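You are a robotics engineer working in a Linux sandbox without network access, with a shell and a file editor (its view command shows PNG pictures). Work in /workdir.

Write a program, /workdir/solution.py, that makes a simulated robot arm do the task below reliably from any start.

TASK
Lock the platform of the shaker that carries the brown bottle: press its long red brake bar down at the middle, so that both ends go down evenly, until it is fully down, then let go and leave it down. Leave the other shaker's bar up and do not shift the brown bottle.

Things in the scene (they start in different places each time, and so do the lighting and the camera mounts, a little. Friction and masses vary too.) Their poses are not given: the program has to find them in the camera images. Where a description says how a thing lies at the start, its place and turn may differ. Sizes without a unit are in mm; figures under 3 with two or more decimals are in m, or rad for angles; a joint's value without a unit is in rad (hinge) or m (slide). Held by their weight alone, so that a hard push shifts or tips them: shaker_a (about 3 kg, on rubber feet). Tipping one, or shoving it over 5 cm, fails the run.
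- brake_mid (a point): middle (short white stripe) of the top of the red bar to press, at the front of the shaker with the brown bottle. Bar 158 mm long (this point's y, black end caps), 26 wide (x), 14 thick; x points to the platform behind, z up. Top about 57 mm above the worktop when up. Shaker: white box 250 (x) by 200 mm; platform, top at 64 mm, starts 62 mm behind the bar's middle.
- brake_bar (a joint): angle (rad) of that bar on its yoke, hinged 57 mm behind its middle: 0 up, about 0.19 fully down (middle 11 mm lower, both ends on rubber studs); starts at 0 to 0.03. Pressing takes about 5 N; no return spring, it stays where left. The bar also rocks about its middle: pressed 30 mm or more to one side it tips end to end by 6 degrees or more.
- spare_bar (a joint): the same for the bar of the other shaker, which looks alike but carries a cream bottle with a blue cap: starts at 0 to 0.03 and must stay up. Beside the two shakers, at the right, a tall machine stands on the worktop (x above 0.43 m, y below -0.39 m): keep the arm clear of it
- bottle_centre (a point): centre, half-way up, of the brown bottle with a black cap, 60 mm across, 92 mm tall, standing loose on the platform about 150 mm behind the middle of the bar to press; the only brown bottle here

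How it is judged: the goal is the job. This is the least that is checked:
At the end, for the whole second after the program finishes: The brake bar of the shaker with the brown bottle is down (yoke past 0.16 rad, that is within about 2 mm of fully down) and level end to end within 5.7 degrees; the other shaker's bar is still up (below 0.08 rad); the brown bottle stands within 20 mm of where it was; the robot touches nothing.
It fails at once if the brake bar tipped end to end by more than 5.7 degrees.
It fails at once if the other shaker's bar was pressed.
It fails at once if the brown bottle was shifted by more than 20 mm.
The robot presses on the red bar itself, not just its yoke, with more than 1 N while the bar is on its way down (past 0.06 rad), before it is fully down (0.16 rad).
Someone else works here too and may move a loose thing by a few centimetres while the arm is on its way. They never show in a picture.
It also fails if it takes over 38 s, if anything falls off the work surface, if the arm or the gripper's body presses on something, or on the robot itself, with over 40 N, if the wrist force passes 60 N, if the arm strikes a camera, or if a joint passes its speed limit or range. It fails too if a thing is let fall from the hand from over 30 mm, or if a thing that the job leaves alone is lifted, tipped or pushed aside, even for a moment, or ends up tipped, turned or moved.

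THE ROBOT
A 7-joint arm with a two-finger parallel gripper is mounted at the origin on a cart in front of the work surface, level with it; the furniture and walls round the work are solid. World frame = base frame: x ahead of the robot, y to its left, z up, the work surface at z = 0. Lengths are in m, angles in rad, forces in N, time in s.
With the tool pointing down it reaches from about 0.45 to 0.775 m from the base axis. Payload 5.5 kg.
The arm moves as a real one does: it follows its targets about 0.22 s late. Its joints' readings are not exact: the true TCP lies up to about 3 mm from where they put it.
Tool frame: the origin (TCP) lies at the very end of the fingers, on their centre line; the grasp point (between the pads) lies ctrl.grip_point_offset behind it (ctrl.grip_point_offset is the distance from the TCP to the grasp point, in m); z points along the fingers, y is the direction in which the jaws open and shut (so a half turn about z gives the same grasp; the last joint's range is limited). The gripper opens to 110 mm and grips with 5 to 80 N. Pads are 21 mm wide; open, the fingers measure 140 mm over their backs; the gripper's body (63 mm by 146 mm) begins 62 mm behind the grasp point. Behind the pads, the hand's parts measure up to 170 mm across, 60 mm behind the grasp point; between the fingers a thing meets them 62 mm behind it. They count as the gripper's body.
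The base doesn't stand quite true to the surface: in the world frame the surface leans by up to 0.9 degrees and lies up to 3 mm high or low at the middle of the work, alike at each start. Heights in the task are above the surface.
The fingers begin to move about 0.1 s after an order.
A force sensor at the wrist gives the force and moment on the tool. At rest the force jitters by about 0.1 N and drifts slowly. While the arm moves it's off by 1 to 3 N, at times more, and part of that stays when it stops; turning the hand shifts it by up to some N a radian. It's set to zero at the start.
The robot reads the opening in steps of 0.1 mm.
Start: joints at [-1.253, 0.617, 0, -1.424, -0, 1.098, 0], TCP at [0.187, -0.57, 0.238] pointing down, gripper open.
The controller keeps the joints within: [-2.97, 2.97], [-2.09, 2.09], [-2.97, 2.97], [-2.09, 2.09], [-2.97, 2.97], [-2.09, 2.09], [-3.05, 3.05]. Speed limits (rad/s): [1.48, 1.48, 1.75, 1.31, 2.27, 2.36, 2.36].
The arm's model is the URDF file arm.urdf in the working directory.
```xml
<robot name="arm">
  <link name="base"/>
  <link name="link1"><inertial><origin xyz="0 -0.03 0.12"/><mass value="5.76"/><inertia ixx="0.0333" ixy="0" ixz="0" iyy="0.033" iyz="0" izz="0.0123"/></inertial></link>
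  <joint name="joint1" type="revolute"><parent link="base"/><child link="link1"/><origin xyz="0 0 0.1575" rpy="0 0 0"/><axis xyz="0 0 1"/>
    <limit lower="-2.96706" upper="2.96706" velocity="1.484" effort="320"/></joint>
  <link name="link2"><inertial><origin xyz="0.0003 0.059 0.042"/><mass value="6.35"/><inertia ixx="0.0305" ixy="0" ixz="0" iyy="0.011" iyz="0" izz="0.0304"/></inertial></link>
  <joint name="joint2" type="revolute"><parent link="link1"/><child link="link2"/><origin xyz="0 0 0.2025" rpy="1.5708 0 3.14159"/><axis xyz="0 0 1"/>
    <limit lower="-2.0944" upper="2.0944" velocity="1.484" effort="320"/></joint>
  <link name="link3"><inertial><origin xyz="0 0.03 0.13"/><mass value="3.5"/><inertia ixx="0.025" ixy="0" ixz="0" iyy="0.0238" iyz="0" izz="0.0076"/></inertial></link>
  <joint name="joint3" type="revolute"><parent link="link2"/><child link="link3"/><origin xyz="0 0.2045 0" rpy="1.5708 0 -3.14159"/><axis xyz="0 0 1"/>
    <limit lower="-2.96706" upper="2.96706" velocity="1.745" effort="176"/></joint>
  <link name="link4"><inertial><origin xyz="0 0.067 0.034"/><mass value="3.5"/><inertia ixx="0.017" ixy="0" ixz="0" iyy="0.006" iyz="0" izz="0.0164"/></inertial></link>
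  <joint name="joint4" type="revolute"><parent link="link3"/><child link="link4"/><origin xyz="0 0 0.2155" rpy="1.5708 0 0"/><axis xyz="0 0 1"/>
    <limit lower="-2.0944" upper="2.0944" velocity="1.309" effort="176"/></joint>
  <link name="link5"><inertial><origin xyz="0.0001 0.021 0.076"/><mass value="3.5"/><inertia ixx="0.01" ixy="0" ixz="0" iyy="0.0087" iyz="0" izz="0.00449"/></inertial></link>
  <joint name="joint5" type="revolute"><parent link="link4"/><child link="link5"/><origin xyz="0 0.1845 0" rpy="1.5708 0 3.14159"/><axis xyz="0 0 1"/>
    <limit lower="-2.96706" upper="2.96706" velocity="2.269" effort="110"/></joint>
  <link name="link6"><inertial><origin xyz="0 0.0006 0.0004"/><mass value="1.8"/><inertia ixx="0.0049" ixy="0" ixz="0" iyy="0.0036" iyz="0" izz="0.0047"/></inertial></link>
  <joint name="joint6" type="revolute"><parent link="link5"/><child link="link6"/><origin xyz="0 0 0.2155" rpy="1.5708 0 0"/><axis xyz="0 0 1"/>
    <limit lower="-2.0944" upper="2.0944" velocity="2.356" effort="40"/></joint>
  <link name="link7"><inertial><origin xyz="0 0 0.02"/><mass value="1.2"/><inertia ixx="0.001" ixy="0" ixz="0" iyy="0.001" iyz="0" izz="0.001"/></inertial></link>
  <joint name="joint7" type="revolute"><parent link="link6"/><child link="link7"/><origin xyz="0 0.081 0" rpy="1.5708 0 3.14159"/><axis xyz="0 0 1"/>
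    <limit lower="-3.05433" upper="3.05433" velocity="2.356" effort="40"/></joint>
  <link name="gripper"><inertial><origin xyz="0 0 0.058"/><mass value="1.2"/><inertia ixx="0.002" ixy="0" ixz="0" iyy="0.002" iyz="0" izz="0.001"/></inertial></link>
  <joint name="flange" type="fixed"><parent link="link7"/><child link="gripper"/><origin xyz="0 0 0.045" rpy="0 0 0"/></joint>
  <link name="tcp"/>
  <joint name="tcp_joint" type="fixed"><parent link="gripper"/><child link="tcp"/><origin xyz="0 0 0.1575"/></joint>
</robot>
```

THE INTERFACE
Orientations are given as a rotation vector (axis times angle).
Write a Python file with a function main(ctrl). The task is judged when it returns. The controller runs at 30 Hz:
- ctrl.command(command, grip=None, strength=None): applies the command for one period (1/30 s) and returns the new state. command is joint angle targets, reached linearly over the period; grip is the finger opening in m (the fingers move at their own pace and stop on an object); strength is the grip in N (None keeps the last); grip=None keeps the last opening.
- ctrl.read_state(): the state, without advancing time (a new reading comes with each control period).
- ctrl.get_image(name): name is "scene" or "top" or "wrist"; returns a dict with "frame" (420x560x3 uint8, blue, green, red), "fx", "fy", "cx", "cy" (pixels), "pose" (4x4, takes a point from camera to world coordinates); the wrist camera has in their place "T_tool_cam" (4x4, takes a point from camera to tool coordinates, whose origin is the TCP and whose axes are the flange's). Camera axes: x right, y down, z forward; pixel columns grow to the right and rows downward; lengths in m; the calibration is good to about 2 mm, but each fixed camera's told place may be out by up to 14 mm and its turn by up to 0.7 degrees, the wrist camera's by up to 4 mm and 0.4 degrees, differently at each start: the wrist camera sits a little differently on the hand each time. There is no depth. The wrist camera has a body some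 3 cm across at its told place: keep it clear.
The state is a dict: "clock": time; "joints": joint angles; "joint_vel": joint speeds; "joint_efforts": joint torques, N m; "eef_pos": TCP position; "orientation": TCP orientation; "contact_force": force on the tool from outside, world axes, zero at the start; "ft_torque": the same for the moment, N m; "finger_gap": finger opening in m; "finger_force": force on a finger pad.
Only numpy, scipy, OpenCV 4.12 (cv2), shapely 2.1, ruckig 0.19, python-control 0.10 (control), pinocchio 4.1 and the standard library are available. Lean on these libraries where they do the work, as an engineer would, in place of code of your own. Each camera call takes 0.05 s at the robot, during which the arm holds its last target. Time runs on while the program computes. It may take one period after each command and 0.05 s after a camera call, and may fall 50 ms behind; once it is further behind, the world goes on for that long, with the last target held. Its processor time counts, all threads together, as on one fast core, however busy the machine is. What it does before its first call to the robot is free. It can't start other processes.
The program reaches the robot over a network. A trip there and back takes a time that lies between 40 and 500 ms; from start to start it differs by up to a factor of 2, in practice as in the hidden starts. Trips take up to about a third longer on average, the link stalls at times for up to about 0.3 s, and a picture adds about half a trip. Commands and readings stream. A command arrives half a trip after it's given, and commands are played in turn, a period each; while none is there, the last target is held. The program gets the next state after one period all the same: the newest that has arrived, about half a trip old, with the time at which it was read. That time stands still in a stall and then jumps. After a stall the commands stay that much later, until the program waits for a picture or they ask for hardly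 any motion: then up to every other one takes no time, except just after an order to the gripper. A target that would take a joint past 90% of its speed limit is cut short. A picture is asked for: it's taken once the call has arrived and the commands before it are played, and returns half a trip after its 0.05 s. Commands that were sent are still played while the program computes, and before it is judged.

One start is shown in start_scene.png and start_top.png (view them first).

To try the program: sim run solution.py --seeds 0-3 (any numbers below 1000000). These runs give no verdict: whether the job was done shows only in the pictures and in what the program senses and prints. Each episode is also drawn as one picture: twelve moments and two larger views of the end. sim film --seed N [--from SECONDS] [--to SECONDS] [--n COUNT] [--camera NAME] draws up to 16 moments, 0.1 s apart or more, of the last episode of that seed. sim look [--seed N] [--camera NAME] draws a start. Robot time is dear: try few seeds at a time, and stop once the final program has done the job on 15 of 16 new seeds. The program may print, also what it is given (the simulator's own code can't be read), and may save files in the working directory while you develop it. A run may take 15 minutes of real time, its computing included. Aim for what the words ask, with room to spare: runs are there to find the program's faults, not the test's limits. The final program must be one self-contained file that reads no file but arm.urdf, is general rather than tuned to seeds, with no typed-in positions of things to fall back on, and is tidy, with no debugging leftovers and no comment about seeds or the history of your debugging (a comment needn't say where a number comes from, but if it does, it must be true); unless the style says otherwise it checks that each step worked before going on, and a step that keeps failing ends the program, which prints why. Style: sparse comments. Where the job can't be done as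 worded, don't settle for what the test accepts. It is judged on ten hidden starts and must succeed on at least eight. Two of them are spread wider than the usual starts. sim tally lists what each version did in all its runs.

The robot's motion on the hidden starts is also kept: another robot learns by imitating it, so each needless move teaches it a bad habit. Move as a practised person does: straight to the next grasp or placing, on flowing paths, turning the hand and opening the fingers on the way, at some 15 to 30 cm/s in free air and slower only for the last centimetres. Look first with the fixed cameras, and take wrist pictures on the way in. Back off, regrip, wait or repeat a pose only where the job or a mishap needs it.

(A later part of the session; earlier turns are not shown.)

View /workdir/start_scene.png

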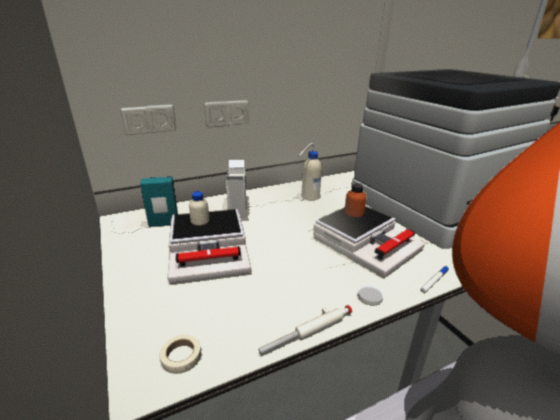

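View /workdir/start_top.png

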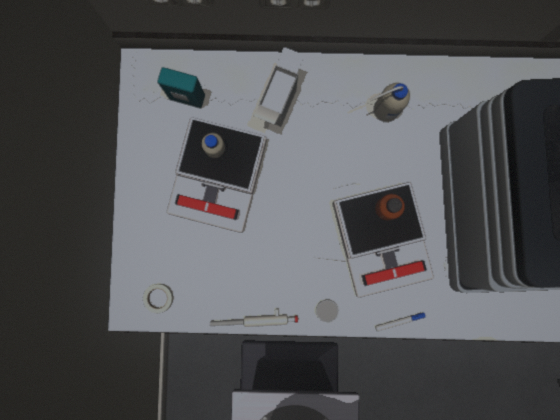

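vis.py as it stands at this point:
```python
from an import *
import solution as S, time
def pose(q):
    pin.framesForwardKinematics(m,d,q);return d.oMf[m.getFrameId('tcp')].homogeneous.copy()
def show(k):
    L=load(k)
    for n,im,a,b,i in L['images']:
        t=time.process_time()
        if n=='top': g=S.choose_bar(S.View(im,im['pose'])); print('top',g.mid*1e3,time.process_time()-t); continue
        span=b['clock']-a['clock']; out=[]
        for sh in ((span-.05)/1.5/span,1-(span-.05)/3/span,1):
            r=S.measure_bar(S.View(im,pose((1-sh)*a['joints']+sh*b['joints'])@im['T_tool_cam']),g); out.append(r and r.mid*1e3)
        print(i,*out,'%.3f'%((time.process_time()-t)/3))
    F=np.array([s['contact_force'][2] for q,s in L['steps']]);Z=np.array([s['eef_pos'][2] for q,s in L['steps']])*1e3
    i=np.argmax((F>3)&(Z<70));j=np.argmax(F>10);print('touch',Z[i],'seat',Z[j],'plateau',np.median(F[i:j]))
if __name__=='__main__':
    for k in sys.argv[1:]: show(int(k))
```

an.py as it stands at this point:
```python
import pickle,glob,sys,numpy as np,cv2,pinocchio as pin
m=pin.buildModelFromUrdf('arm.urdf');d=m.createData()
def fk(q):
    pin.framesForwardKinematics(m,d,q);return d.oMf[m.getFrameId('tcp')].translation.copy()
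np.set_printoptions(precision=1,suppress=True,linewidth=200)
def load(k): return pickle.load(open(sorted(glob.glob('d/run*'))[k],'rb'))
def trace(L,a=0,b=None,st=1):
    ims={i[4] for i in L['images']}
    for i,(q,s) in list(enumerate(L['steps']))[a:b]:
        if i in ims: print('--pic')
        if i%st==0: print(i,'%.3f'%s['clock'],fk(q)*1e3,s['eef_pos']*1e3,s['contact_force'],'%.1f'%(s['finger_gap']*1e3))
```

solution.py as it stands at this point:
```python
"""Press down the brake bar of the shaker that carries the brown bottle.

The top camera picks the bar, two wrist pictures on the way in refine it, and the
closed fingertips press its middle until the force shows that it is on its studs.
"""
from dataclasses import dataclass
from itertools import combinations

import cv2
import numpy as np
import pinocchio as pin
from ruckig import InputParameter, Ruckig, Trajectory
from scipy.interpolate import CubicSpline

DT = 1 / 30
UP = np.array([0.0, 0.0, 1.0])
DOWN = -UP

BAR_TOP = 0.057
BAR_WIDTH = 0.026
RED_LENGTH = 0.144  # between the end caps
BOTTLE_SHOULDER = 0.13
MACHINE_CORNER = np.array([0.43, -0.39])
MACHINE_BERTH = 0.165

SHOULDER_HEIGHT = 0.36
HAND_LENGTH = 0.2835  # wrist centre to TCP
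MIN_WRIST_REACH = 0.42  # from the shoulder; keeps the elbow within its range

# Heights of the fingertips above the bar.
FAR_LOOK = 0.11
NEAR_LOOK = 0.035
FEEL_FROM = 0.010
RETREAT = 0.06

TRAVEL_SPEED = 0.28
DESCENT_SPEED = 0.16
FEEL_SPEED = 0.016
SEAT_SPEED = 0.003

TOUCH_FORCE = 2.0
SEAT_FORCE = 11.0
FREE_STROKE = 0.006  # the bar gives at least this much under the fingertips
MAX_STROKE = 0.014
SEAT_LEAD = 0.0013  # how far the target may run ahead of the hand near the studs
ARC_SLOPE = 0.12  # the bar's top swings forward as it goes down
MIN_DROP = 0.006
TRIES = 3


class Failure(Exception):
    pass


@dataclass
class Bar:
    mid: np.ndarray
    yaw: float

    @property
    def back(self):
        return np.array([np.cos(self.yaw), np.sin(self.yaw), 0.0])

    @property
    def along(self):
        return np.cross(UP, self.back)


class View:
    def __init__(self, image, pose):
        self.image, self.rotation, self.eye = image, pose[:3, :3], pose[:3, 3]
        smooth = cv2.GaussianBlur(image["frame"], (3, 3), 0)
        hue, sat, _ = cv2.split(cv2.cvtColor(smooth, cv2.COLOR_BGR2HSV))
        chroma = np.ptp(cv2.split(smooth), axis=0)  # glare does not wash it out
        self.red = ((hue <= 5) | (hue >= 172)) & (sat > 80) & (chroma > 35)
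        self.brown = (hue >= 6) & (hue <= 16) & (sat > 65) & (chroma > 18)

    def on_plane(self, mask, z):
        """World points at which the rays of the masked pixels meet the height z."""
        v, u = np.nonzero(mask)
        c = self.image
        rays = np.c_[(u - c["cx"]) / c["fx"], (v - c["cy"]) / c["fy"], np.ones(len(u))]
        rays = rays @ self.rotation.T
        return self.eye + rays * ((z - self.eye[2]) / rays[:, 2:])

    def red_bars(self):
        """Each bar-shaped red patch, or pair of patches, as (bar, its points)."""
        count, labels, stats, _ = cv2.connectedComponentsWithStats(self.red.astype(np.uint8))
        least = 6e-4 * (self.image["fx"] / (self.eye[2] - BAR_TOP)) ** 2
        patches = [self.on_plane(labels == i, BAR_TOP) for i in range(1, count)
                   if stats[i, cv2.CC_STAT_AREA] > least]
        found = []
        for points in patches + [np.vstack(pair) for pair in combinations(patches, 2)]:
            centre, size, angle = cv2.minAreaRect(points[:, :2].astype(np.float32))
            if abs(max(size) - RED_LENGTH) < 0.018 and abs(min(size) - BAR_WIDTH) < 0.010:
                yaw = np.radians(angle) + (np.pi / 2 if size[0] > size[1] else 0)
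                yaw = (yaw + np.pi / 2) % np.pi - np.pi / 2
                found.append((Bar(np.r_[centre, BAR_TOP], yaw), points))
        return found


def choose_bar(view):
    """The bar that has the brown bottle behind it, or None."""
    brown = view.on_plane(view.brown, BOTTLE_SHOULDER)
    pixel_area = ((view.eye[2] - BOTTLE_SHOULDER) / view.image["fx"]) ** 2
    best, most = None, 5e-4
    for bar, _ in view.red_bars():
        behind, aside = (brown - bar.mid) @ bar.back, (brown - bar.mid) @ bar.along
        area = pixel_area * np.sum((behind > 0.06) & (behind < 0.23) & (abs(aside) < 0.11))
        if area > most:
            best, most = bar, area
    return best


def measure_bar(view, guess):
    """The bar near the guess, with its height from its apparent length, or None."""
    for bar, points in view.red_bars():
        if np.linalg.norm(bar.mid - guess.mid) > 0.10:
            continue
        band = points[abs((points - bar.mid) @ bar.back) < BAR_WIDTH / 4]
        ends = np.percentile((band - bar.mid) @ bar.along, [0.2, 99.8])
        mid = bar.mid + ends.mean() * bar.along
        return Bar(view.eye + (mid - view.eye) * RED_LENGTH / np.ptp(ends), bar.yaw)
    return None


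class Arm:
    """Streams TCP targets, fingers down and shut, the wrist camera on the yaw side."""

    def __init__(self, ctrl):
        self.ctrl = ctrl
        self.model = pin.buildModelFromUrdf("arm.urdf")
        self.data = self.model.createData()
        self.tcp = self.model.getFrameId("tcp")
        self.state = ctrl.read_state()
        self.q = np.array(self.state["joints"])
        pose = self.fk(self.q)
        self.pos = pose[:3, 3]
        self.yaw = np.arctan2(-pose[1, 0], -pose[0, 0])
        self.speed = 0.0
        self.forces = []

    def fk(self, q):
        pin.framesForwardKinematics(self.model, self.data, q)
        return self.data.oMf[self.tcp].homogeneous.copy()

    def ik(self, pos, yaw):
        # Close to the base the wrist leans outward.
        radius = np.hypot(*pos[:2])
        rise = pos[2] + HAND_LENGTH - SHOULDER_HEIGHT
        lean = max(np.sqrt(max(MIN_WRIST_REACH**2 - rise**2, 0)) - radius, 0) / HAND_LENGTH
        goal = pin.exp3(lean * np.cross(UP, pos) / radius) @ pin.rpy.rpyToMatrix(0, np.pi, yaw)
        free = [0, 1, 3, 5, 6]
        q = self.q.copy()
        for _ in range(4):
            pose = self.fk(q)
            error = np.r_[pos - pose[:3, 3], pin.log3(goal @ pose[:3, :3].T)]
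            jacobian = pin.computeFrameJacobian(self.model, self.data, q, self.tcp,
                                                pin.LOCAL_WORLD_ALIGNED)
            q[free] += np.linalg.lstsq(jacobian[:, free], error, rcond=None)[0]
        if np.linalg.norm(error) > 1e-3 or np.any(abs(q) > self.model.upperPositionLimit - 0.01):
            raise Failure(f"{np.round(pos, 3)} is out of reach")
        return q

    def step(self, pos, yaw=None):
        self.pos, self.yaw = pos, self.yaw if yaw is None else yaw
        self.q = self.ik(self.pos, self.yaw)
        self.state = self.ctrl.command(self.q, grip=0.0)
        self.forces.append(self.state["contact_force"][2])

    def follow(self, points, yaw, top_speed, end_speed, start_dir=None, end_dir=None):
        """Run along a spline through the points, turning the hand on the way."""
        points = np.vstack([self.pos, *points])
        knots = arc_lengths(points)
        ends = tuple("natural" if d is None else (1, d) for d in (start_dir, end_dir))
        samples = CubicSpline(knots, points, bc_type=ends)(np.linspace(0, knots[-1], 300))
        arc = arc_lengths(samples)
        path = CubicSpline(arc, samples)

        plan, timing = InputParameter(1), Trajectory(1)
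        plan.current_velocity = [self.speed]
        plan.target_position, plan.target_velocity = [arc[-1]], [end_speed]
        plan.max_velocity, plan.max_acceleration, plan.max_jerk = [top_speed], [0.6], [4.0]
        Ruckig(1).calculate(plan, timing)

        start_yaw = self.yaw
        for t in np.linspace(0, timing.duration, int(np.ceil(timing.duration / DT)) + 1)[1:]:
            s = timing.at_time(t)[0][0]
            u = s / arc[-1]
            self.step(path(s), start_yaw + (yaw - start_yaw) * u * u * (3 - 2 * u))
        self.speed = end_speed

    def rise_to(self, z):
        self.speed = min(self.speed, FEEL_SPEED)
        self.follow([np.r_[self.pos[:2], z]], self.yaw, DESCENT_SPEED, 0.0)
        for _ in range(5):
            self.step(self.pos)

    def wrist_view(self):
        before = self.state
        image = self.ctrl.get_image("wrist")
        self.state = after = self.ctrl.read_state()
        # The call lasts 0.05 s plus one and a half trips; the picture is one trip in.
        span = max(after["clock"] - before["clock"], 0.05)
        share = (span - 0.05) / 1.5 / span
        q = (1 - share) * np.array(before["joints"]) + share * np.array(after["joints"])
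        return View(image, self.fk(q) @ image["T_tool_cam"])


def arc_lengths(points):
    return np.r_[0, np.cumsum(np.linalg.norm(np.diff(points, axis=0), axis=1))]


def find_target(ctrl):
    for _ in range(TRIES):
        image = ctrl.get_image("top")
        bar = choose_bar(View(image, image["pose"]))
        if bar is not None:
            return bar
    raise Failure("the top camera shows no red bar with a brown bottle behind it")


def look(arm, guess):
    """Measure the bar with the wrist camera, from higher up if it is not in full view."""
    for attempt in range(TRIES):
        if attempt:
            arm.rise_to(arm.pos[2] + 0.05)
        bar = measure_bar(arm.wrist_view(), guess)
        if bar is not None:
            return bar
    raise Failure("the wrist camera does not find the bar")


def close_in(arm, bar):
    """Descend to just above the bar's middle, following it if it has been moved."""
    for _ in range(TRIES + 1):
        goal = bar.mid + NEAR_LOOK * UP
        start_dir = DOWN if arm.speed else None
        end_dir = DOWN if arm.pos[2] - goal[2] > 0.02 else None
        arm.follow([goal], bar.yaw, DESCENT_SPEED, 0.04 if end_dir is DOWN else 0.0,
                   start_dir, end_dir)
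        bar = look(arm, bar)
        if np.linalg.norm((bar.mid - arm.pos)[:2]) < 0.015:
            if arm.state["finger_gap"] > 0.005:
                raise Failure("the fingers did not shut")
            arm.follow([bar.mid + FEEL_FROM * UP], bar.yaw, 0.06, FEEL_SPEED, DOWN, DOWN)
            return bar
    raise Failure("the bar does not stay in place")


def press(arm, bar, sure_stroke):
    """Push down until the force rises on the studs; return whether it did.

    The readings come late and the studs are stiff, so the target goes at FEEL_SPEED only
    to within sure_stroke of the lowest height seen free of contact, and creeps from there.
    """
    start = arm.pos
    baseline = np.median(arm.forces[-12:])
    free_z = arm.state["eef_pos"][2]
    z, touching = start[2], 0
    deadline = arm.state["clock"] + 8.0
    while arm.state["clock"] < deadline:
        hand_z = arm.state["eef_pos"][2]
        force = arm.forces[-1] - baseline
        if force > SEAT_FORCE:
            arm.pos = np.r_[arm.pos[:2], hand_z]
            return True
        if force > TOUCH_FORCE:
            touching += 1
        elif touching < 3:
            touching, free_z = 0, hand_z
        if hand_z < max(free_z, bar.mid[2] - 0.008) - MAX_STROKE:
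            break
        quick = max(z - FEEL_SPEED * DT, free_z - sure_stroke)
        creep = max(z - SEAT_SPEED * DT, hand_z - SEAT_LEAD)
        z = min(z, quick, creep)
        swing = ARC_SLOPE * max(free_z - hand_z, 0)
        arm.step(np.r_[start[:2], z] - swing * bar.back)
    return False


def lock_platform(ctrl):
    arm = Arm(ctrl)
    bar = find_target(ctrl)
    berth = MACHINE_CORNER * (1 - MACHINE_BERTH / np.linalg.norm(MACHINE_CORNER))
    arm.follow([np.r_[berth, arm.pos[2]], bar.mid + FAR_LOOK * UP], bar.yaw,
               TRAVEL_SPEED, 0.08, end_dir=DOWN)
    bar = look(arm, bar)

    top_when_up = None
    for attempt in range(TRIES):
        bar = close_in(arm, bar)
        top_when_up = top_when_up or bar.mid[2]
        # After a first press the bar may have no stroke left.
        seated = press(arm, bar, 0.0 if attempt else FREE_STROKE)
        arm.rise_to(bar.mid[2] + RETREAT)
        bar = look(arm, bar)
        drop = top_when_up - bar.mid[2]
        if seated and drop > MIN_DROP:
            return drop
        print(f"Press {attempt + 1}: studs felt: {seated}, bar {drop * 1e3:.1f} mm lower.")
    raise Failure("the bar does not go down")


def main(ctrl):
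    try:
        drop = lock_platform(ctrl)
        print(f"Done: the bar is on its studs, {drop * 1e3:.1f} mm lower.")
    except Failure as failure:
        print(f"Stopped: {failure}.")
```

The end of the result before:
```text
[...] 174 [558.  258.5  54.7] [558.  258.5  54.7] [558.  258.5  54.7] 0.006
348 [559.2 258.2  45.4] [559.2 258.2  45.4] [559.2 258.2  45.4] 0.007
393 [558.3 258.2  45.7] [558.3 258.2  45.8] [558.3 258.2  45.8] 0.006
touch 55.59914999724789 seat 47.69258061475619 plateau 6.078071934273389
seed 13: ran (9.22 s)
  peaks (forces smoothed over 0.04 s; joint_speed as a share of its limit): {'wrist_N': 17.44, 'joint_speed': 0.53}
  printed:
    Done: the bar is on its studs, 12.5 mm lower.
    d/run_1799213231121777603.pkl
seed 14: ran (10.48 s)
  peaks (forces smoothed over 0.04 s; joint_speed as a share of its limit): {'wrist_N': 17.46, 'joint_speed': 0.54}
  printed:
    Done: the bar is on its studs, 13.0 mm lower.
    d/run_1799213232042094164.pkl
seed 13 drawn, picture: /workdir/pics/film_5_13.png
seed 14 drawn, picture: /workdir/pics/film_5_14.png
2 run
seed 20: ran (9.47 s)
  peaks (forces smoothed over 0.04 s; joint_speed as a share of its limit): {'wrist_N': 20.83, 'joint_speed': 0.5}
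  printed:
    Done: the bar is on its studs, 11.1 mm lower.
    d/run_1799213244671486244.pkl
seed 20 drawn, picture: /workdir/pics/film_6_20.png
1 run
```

```bash
cd /workdir; python vis.py 2 3 4; python -c "
from an import *
rows=[]
for k in (2,3,4):
    L=load(k); rows.append(np.hstack([i[1]['frame'] for i in L['images'] if i[0]=='wrist'][:3]))
cv2.imwrite('m.png',np.vstack(rows))
L=load(3);n=L['images'][1][4];trace(L,n-6,None,2)
"
```

View /workdir/m.png

View /workdir/pics/film_5_13.png

```text
top [ 487.4 -195.8   57. ] 0.008137233999999993
75 [ 472.6 -209.3   56.5] [ 476.3 -207.8   50.5] [ 478.8 -206.8   46.5] 0.006
96 [ 475.5 -207.2   56.5] [ 474.5 -208.    51.6] [ 473.9 -208.5   48.5] 0.006
219 [ 475.5 -207.8   44. ] [ 475.5 -207.8   46.4] [ 475.4 -207.8   48.3] 0.005
touch 52.512711506924525 seat 45.420571601962045 plateau 6.408144769039469
top [ 640.5 -124.6   57. ] 0.006626250999999916
94 [ 637.2 -140.5   55.6] [ 640.1 -139.5   48.9] [ 642.3 -138.7   43.6] 0.006
115 [ 639.9 -138.8   55.3] [ 639.6 -139.8   50.4] [ 639.4 -140.5   46.5] 0.005
254 [ 639.7 -139.2   42.3] [ 639.6 -139.2   43.3] [ 639.6 -139.2   44.2] 0.005
touch 52.56168788092654 seat 43.77009618355031 plateau 5.657881096451431
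top [ 434.2 -182.    57. ] 0.006621170000000065
70 [ 431.3 -170.1   60.8] [ 434.4 -167.7   55.7] [ 439.2 -163.8   47.5] 0.006
90 [ 437.3 -166.4   56.4] [ 437.  -165.6   51.7] [ 436.8 -164.8   47.2] 0.006
220 [ 437.8 -166.2   45.3] [ 437.7 -166.1   46.4] [ 437.7 -166.1   47.2] 0.005
touch 54.16940747674839 seat 46.22405255492944 plateau 6.1467426921382735
88 3.100 [ 639.1 -124.9  183.2] [ 601.1 -137.8  230.6] [ 1.3 -0.6 -0.1] 0.4
90 3.175 [ 640.1 -124.7  175.6] [ 614.9 -133.1  219.4] [3.1 1.2 0.6] 0.4
92 3.233 [ 640.5 -124.6  169.7] [ 623.1 -130.4  210. ] [ 1.   1.5 -0.7] 0.4
--pic
94 3.475 [ 640.5 -124.6  164.3] [ 638.  -125.4  177.7] [ 1.6  0.2 -1.2] 0.4
96 3.550 [ 640.4 -125.1  158.5] [ 639.1 -125.   172.7] [ 0.4  0.3 -1.4] 0.4
98 3.608 [ 640.1 -126.3  151. ] [ 639.7 -124.8  170.3] [0.2 0.7 0.2] 0.4
100 3.675 [ 639.7 -128.6  141.7] [ 640.1 -124.8  167.5] [ 0.   1.  -0.2] 0.4
102 3.742 [ 639.  -131.6  131.7] [ 640.3 -125.   163.8] [ 0.6 -0.1  0.4] 0.4
104 3.817 [ 638.4 -134.8  121.7] [ 640.3 -125.6  157.9] [1.2 0.7 0.4] 0.4
106 3.883 [ 637.8 -137.5  111.9] [ 640.1 -127.   151.1] [0.3 0.9 0.4] 0.4
108 3.942 [ 637.5 -139.3  103.5] [ 639.8 -128.7  144. ] [0.5 1.5 0.2] 0.4
110 4.008 [ 637.3 -140.2   97.4] [ 639.4 -131.   135.1] [0.6 0.3 0.5] 0.4
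112 4.083 [ 637.2 -140.4   93.4] [ 638.8 -133.9  124.8] [ 0.5  0.  -0.5] 0.4
114 4.150 [ 637.2 -140.5   90.6] [ 638.3 -136.1  116. ] [-1.  -0.5 -0.7] 0.4
--pic
116 4.383 [ 637.3 -140.4   87.8] [ 637.3 -139.8   95.8] [-0.3  0.9 -1.7] 0.4
118 4.458 [ 637.6 -140.2   84.1] [ 637.2 -140.1   93.3] [ 0.3  0.3 -0.4] 0.4
120 4.517 [ 638.2 -139.9   80.3] [ 637.3 -140.3   91.9] [-0.   0.4  0.6] 0.4
122 4.592 [ 638.8 -139.5   76.4] [ 637.4 -140.4   89.8] [-0.1  0.5  0.5] 0.4
124 4.658 [ 639.4 -139.1   72.5] [ 637.6 -140.2   87.2] [-0.   0.5 -0.1] 0.4
126 4.725 [ 639.7 -138.9   68.9] [ 637.9 -140.1   84.1] [0.2 0.3 0.1] 0.4
128 4.783 [ 639.9 -138.8   66.6] [ 638.3 -139.9   81.1] [-0.4  0.5  0.1] 0.4
130 4.858 [ 639.9 -138.8   65.3] [ 638.8 -139.5   77. ] [-0.4  0.8 -0.1] 0.4
132 4.925 [ 639.9 -138.8   65.3] [ 639.2 -139.3   73.5] [ 0.2  0.4 -0.6] 0.4
134 4.983 [ 639.9 -138.8   65.3] [ 639.4 -139.1   70.9] [-0.5  0.2 -0.8] 0.4
136 5.058 [ 639.9 -138.8   64.4] [ 639.6 -138.9   68.4] [ 0.2 -0.2 -0.6] 0.4
138 5.117 [ 639.9 -138.8   63.3] [ 639.7 -138.9   67.2] [ 0.5  0.4 -0.2] 0.4
140 5.192 [ 639.9 -138.8   62.3] [ 639.8 -138.8   66.2] [ 0.3 -0.1 -0. ] 0.4
142 5.250 [ 639.9 -138.8   61.2] [ 639.8 -138.8   65.5] [ 0.3  0.3 -0. ] 0.4
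144 5.325 [ 639.9 -138.8   60.1] [ 639.9 -138.8   64.5] [-0.3  0.1 -0.4] 0.4
146 5.392 [ 639.9 -138.8   59.1] [ 639.9 -138.8   63.5] [ 0.1 -0.3 -0.4] 0.4
148 5.450 [ 639.9 -138.8   58. ] [ 639.9 -138.8   62.7] [-0.3 -0.4 -0.1] 0.4
150 5.525 [ 639.9 -138.8   56.9] [ 639.9 -138.8   61.5] [ 0.3 -0.2 -0.2] 0.4
152 5.592 [ 639.9 -138.8   55.9] [ 639.9 -138.8   60.5] [ 0.4 -0.1 -0.6] 0.4
154 5.658 [ 639.9 -138.8   54.8] [ 639.9 -138.8   59.4] [-0.2  0.3 -0.8] 0.4
156 5.717 [ 639.9 -138.8   53.7] [ 639.9 -138.8   58.5] [ 0.   0.1 -0.3] 0.4
158 5.783 [ 639.9 -138.8   52.7] [ 639.9 -138.8   57.4] [-0.4 -0.  -0. ] 0.4
160 5.858 [ 639.9 -138.8   51.6] [ 639.9 -138.8   56.2] [ 0.   0.  -0.2] 0.4
162 5.925 [ 639.9 -138.8   50.5] [ 639.9 -138.8   55.2] [-0.3  0.   0. ] 0.4
164 5.992 [ 639.9 -138.8   49.5] [ 639.9 -138.8   54.1] [-0.1 -0.1  0.1] 0.4
166 6.050 [ 639.9 -138.8   48.4] [ 639.9 -138.8   53.2] [ 0.3 -0.4  0.2] 0.4
168 6.125 [ 639.8 -138.8   47.3] [ 639.8 -138.8   52.1] [-3.3 -0.3  6.2] 0.4
170 6.192 [ 639.7 -138.9   47.2] [ 639.8 -138.9   51. ] [-4.1 -0.7  6.5] 0.4
172 6.250 [ 639.6 -139.    47.2] [ 639.7 -139.    50.1] [-5.2 -1.3  6.7] 0.4
174 6.325 [ 639.5 -139.1   47.2] [ 639.6 -139.1   49. ] [-6.5 -2.4  6.5] 0.4
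176 6.392 [ 639.5 -139.1   47.2] [ 639.5 -139.2   48.3] [-6.  -2.6  6. ] 0.4
178 6.458 [ 639.4 -139.2   47. ] [ 639.5 -139.2   47.8] [-5.1 -1.8  6.1] 0.4
180 6.525 [ 639.4 -139.2   46.8] [ 639.4 -139.2   47.6] [-4.3 -1.6  5.8] 0.4
182 6.583 [ 639.4 -139.2   46.6] [ 639.4 -139.2   47.5] [-4.  -1.3  5.9] 0.4
184 6.650 [ 639.3 -139.2   46.4] [ 639.4 -139.3   47.3] [-3.5 -0.8  6. ] 0.4
186 6.725 [ 639.3 -139.2   46.2] [ 639.4 -139.3   47.1] [-3.5 -0.5  5.8] 0.4
188 6.792 [ 639.3 -139.3   46. ] [ 639.3 -139.3   47. ] [-3.2 -0.2  5.4] 0.4
190 6.858 [ 639.3 -139.3   45.8] [ 639.3 -139.3   46.8] [-3.3 -0.5  5.5] 0.4
192 6.925 [ 639.3 -139.3   45.6] [ 639.3 -139.3   46.6] [-3.1 -0.6  5.6] 0.4
194 6.983 [ 639.3 -139.3   45.4] [ 639.3 -139.3   46.4] [-3.4 -0.3  5.8] 0.4
196 7.058 [ 639.2 -139.3   45.2] [ 639.3 -139.3   46.2] [-3.4 -0.5  5.5] 0.4
198 7.117 [ 639.2 -139.3   45. ] [ 639.3 -139.4   46. ] [-3.3 -0.6  5.5] 0.4
200 7.183 [ 639.2 -139.3   44.8] [ 639.2 -139.4   45.8] [-3.  -0.6  5.6] 0.4
202 7.258 [ 639.2 -139.4   44.6] [ 639.2 -139.4   45.6] [-2.9 -0.5  5.6] 0.4
204 7.317 [ 639.2 -139.4   44.4] [ 639.2 -139.4   45.4] [-2.9 -0.2  5.6] 0.4
206 7.383 [ 639.2 -139.4   44.2] [ 639.2 -139.4   45.2] [-2.8 -0.2  5.7] 0.4
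208 7.450 [ 639.1 -139.4   44. ] [ 639.2 -139.4   45. ] [-2.9 -0.2  5.5] 0.4
210 7.517 [ 639.1 -139.4   43.8] [ 639.2 -139.4   44.8] [-2.7 -0.2  5.4] 0.4
212 7.583 [ 639.1 -139.4   43.6] [ 639.2 -139.4   44.6] [-2.5  0.1  5.4] 0.4
214 7.625 [ 639.1 -139.5   43.4] [ 639.2 -139.4   44.5] [-2.8  0.2  5.3] 0.4
216 7.725 [ 639.1 -139.5   43.2] [ 639.1 -139.4   44.2] [-2.2  0.   5.1] 0.4
218 7.792 [ 639.  -139.5   43. ] [ 639.1 -139.5   44. ] [-2.5 -0.2  5.8] 0.4
220 7.850 [ 639.  -139.5   42.8] [ 639.1 -139.5   43.9] [-2.7 -0.1  7.8] 0.4
222 7.917 [ 639.  -139.5   42.6] [ 639.2 -139.5   43.8] [-3.3  0.2 10.2] 0.4
224 7.992 [ 639.  -139.5   44.3] [ 639.2 -139.5   43.6] [-3.8  0.6 13.1] 0.4
226 8.058 [ 639.  -139.5   46. ] [ 639.2 -139.5   43.5] [-4.7  0.7 16.1] 0.4
228 8.125 [ 639.  -139.5   49.4] [ 639.2 -139.5   43.5] [-4.8  1.  16.2] 0.4
230 8.183 [ 639.  -139.5   55.5] [ 639.1 -139.5   43.8] [-2.2  1.   6.6] 0.4
232 8.242 [ 639.  -139.5   64. ] [ 639.  -139.5   44.4] [ 0.   0.4 -1.1] 0.4
234 8.325 [ 639.  -139.5   74.2] [ 638.9 -139.5   46.8] [-0.3  0.5 -0.5] 0.4
236 8.392 [ 639.  -139.5   84.8] [ 638.9 -139.5   50.7] [-0.7 -0.4 -1.1] 0.4
238 8.458 [ 639.  -139.5   95. ] [ 638.9 -139.5   56.4] [-0.8  0.4 -1. ] 0.4
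240 8.517 [ 639.  -139.5  103.8] [ 639.  -139.5   62.9] [ 0.5 -0.2 -1.4] 0.4
242 8.592 [ 639.  -139.5  110.1] [ 639.1 -139.5   72.7] [-0.1 -0.6 -0.9] 0.4
244 8.658 [ 639.  -139.5  113.8] [ 639.2 -139.5   82. ] [ 0.2  0.  -0.2] 0.4
246 8.717 [ 639.  -139.5  115.1] [ 639.2 -139.6   89.9] [ 0.9 -0.2  0.1] 0.4
248 8.792 [ 639.  -139.5  115.3] [ 639.3 -139.6   98.9] [0.1 0.1 1. ] 0.4
250 8.858 [ 639.  -139.5  115.3] [ 639.3 -139.6  105. ] [ 0.2 -0.4  0.7] 0.4
252 8.925 [ 639.  -139.5  115.3] [ 639.2 -139.6  109.3] [0.1 0.1 0.5] 0.4
```

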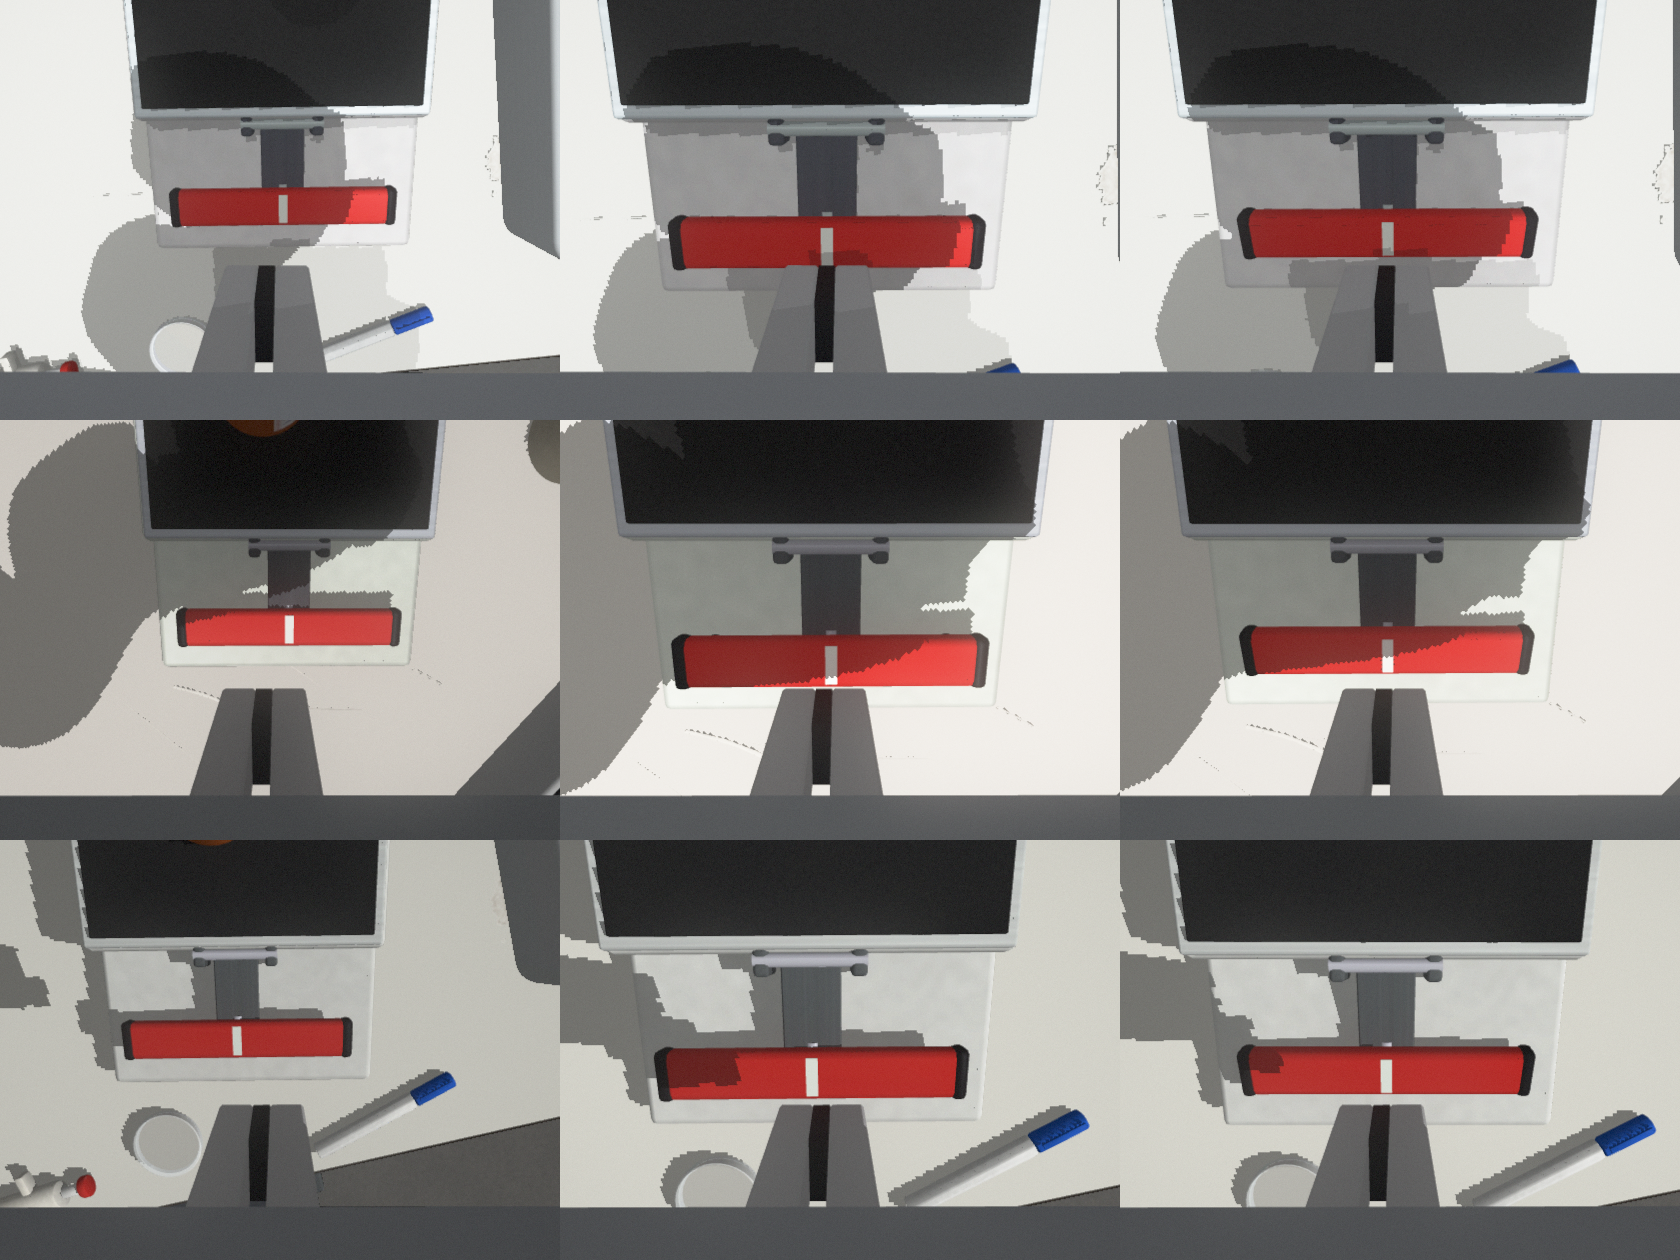

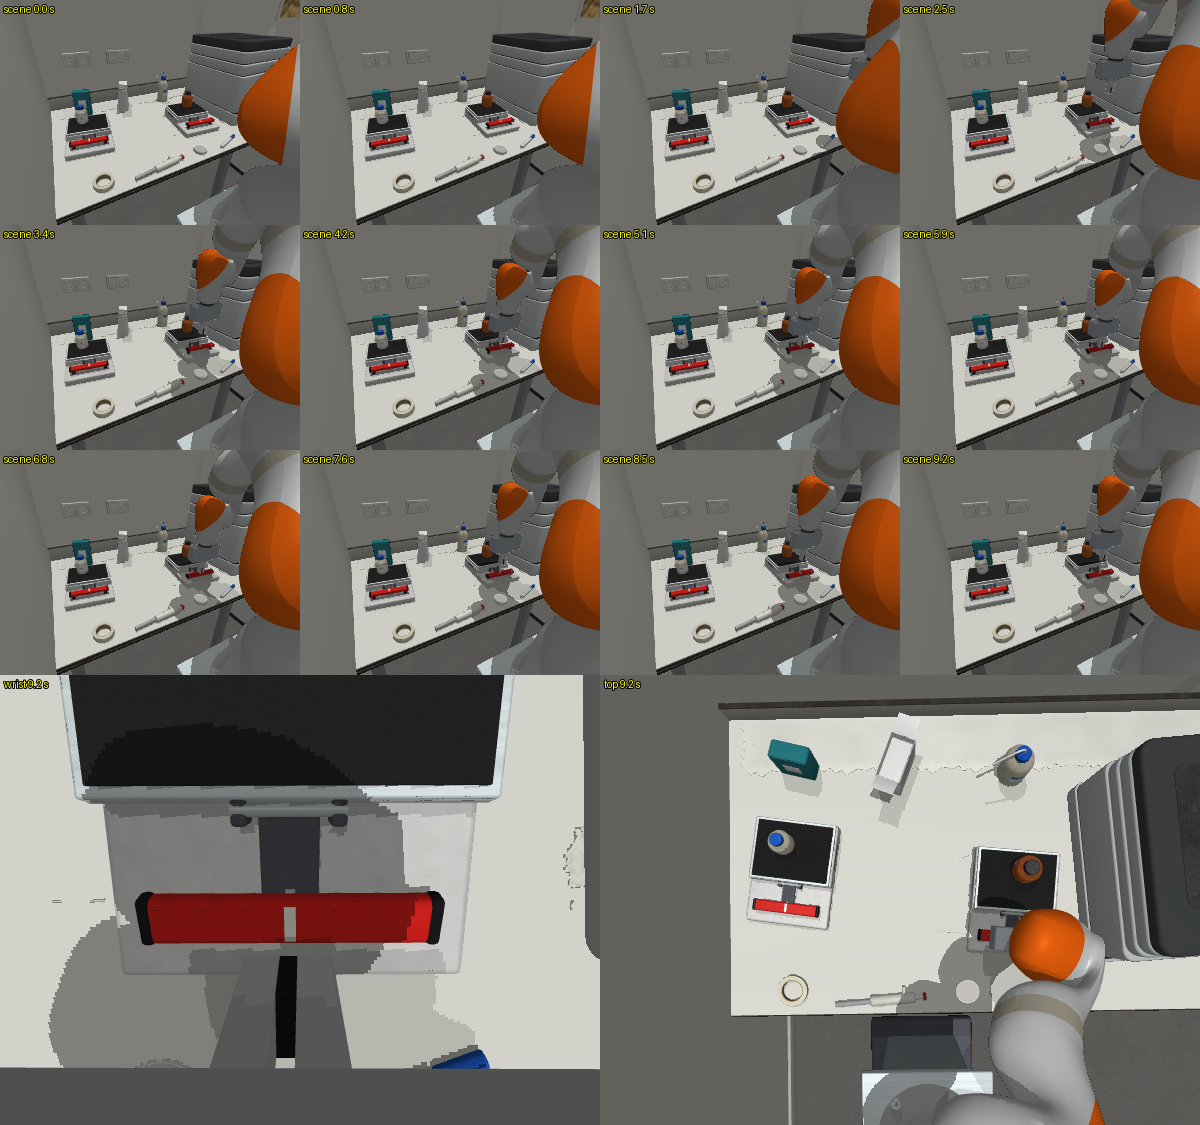

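```bash
cd /workdir; python - <<'E'
s=open('solution.py').read()
def r(a,b):
    global s
    assert a in s,a; s=s.replace(a,b)
r('''        # The call lasts 0.05 s plus one and a half trips; the picture is one trip in.
        span = max(after["clock"] - before["clock"], 0.05)
        share = (span - 0.05) / 1.5 / span
''','''        # The call takes a trip, the camera's own time, and half a trip more.
        span = max(after["clock"] - before["clock"], CAMERA_TIME)
        share = ((span - CAMERA_TIME) / 1.5 + CAMERA_TIME / 2) / span
''')
r("DT = 1 / 30\n","DT = 1 / 30\nCAMERA_TIME = 0.05\n")
r("FEEL_FROM = 0.010","FEEL_FROM = 0.008")
r("FREE_STROKE = 0.006 ","FREE_STROKE = 0.0065 ")
r('''        patches = [self.on_plane(labels == i, BAR_TOP) for i in range(1, count)
                   if stats[i, cv2.CC_STAT_AREA] > least]
''','''        cut_off = set(labels[:, [0, -1]].ravel())
        patches = [self.on_plane(labels == i, BAR_TOP) for i in range(1, count)
                   if stats[i, cv2.CC_STAT_AREA] > least and i not in cut_off]
''')
r('''        start_dir = DOWN if arm.speed else None
        end_dir = DOWN if arm.pos[2] - goal[2] > 0.02 else None
        arm.follow([goal], bar.yaw, DESCENT_SPEED, 0.04 if end_dir is DOWN else 0.0,
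                   start_dir, end_dir)
''','''        start_dir = DOWN if arm.speed else None
        if arm.pos[2] - goal[2] > 0.02:
            arm.follow([goal], bar.yaw, DESCENT_SPEED, 0.04, start_dir, DOWN)
        else:
            arm.follow([goal], bar.yaw, DESCENT_SPEED, 0.0, start_dir)
''')
open('solution.py','w').write(s)
E
cat solution.py wrap.txt > dev.py; cat >> dev.py <<'E'

_mb, _pr, _n = measure_bar, press, [0, 0]
def measure_bar(v, g):
    b = _mb(v, g); _n[0] += 1
    if _n[0] == 1: b.mid += 0.035 * b.along + 0.025 * b.back; b.yaw += 0.1
    print('look', b)
    return b
def press(a, b, s):
    r = _pr(a, b, s); _n[1] += 1
    return r and _n[1] > 1
E
sim run dev.py --seeds 4
```

```text
seed 4: ran (15.52 s)
  peaks (forces smoothed over 0.04 s; joint_speed as a share of its limit): {'wrist_N': 20.03, 'joint_speed': 0.49}
  printed:
    look Bar(mid=array([0.52194362, 0.36140866, 0.05952065]), yaw=np.float64(0.05631536969110354))
    look Bar(mid=array([0.49734375, 0.3301896 , 0.05311112]), yaw=np.float64(-0.04023157563949997))
    look Bar(mid=array([0.49693497, 0.33014313, 0.05426041]), yaw=np.float64(-0.038759513346958485))
    look Bar(mid=array([0.49710002, 0.33024787, 0.04458546]), yaw=np.float64(-0.03877722336820799))
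    Press 1: studs felt: False, bar 9.7 mm lower.
    look Bar(mid=array([0.49725999, 0.33028539, 0.04368665]), yaw=np.float64(-0.038864441893908364))
    look Bar(mid=array([0.49722156, 0.33020294, 0.04470889]), yaw=np.float64(-0.03889173929508161))
    Done: the bar is on its studs, 9.6 mm lower.
    d/run_1799213297034493440.pkl
seed 4 drawn, picture: /workdir/pics/film_7_4.png
1 run
```

```bash
cd /workdir; sim run solution.py --seeds 100-107
```

```text
seed 100: ran (10.65 s)
  peaks (forces smoothed over 0.04 s; joint_speed as a share of its limit): {'wrist_N': 20.14, 'joint_speed': 0.46}
  printed:
    Done: the bar is on its studs, 7.8 mm lower.
seed 101: ran (10.15 s)
  peaks (forces smoothed over 0.04 s; joint_speed as a share of its limit): {'wrist_N': 21.66, 'joint_speed': 0.52}
  printed:
    Done: the bar is on its studs, 15.3 mm lower.
seed 102: ran (10.27 s)
  peaks (forces smoothed over 0.04 s; joint_speed as a share of its limit): {'wrist_N': 19.15, 'joint_speed': 0.46}
  printed:
    Done: the bar is on its studs, 9.6 mm lower.
seed 103: ran (10.47 s)
  peaks (forces smoothed over 0.04 s; joint_speed as a share of its limit): {'wrist_N': 21.12, 'joint_speed': 0.52}
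  printed:
    Done: the bar is on its studs, 10.9 mm lower.
seed 104: ran (11.18 s)
  peaks (forces smoothed over 0.04 s; joint_speed as a share of its limit): {'wrist_N': 20.29, 'joint_speed': 0.48}
  printed:
    Done: the bar is on its studs, 10.8 mm lower.
seed 105: ran (11.52 s)
  peaks (forces smoothed over 0.04 s; joint_speed as a share of its limit): {'wrist_N': 19.49, 'joint_speed': 0.47}
  printed:
    Done: the bar is on its studs, 9.9 mm lower.
seed 106: ran (10.84 s)
  peaks (forces smoothed over 0.04 s; joint_speed as a share of its limit): {'wrist_N': 20.98, 'joint_speed': 0.47}
  printed:
    Done: the bar is on its studs, 20.1 mm lower.
seed 107: ran (10.13 s)
  peaks (forces smoothed over 0.04 s; joint_speed as a share of its limit): {'wrist_N': 18.68, 'joint_speed': 0.49}
  printed:
    Done: the bar is on its studs, 8.2 mm lower.
seed 100 drawn, picture: /workdir/pics/film_15_100.png
seed 101 drawn, picture: /workdir/pics/film_15_101.png
seed 102 drawn, picture: /workdir/pics/film_15_102.png
seed 103 drawn, picture: /workdir/pics/film_15_103.png
seed 104 drawn, picture: /workdir/pics/film_15_104.png
seed 105 drawn, picture: /workdir/pics/film_15_105.png
seed 106 drawn, picture: /workdir/pics/film_15_106.png
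seed 107 drawn, picture: /workdir/pics/film_15_107.png
8 run
```

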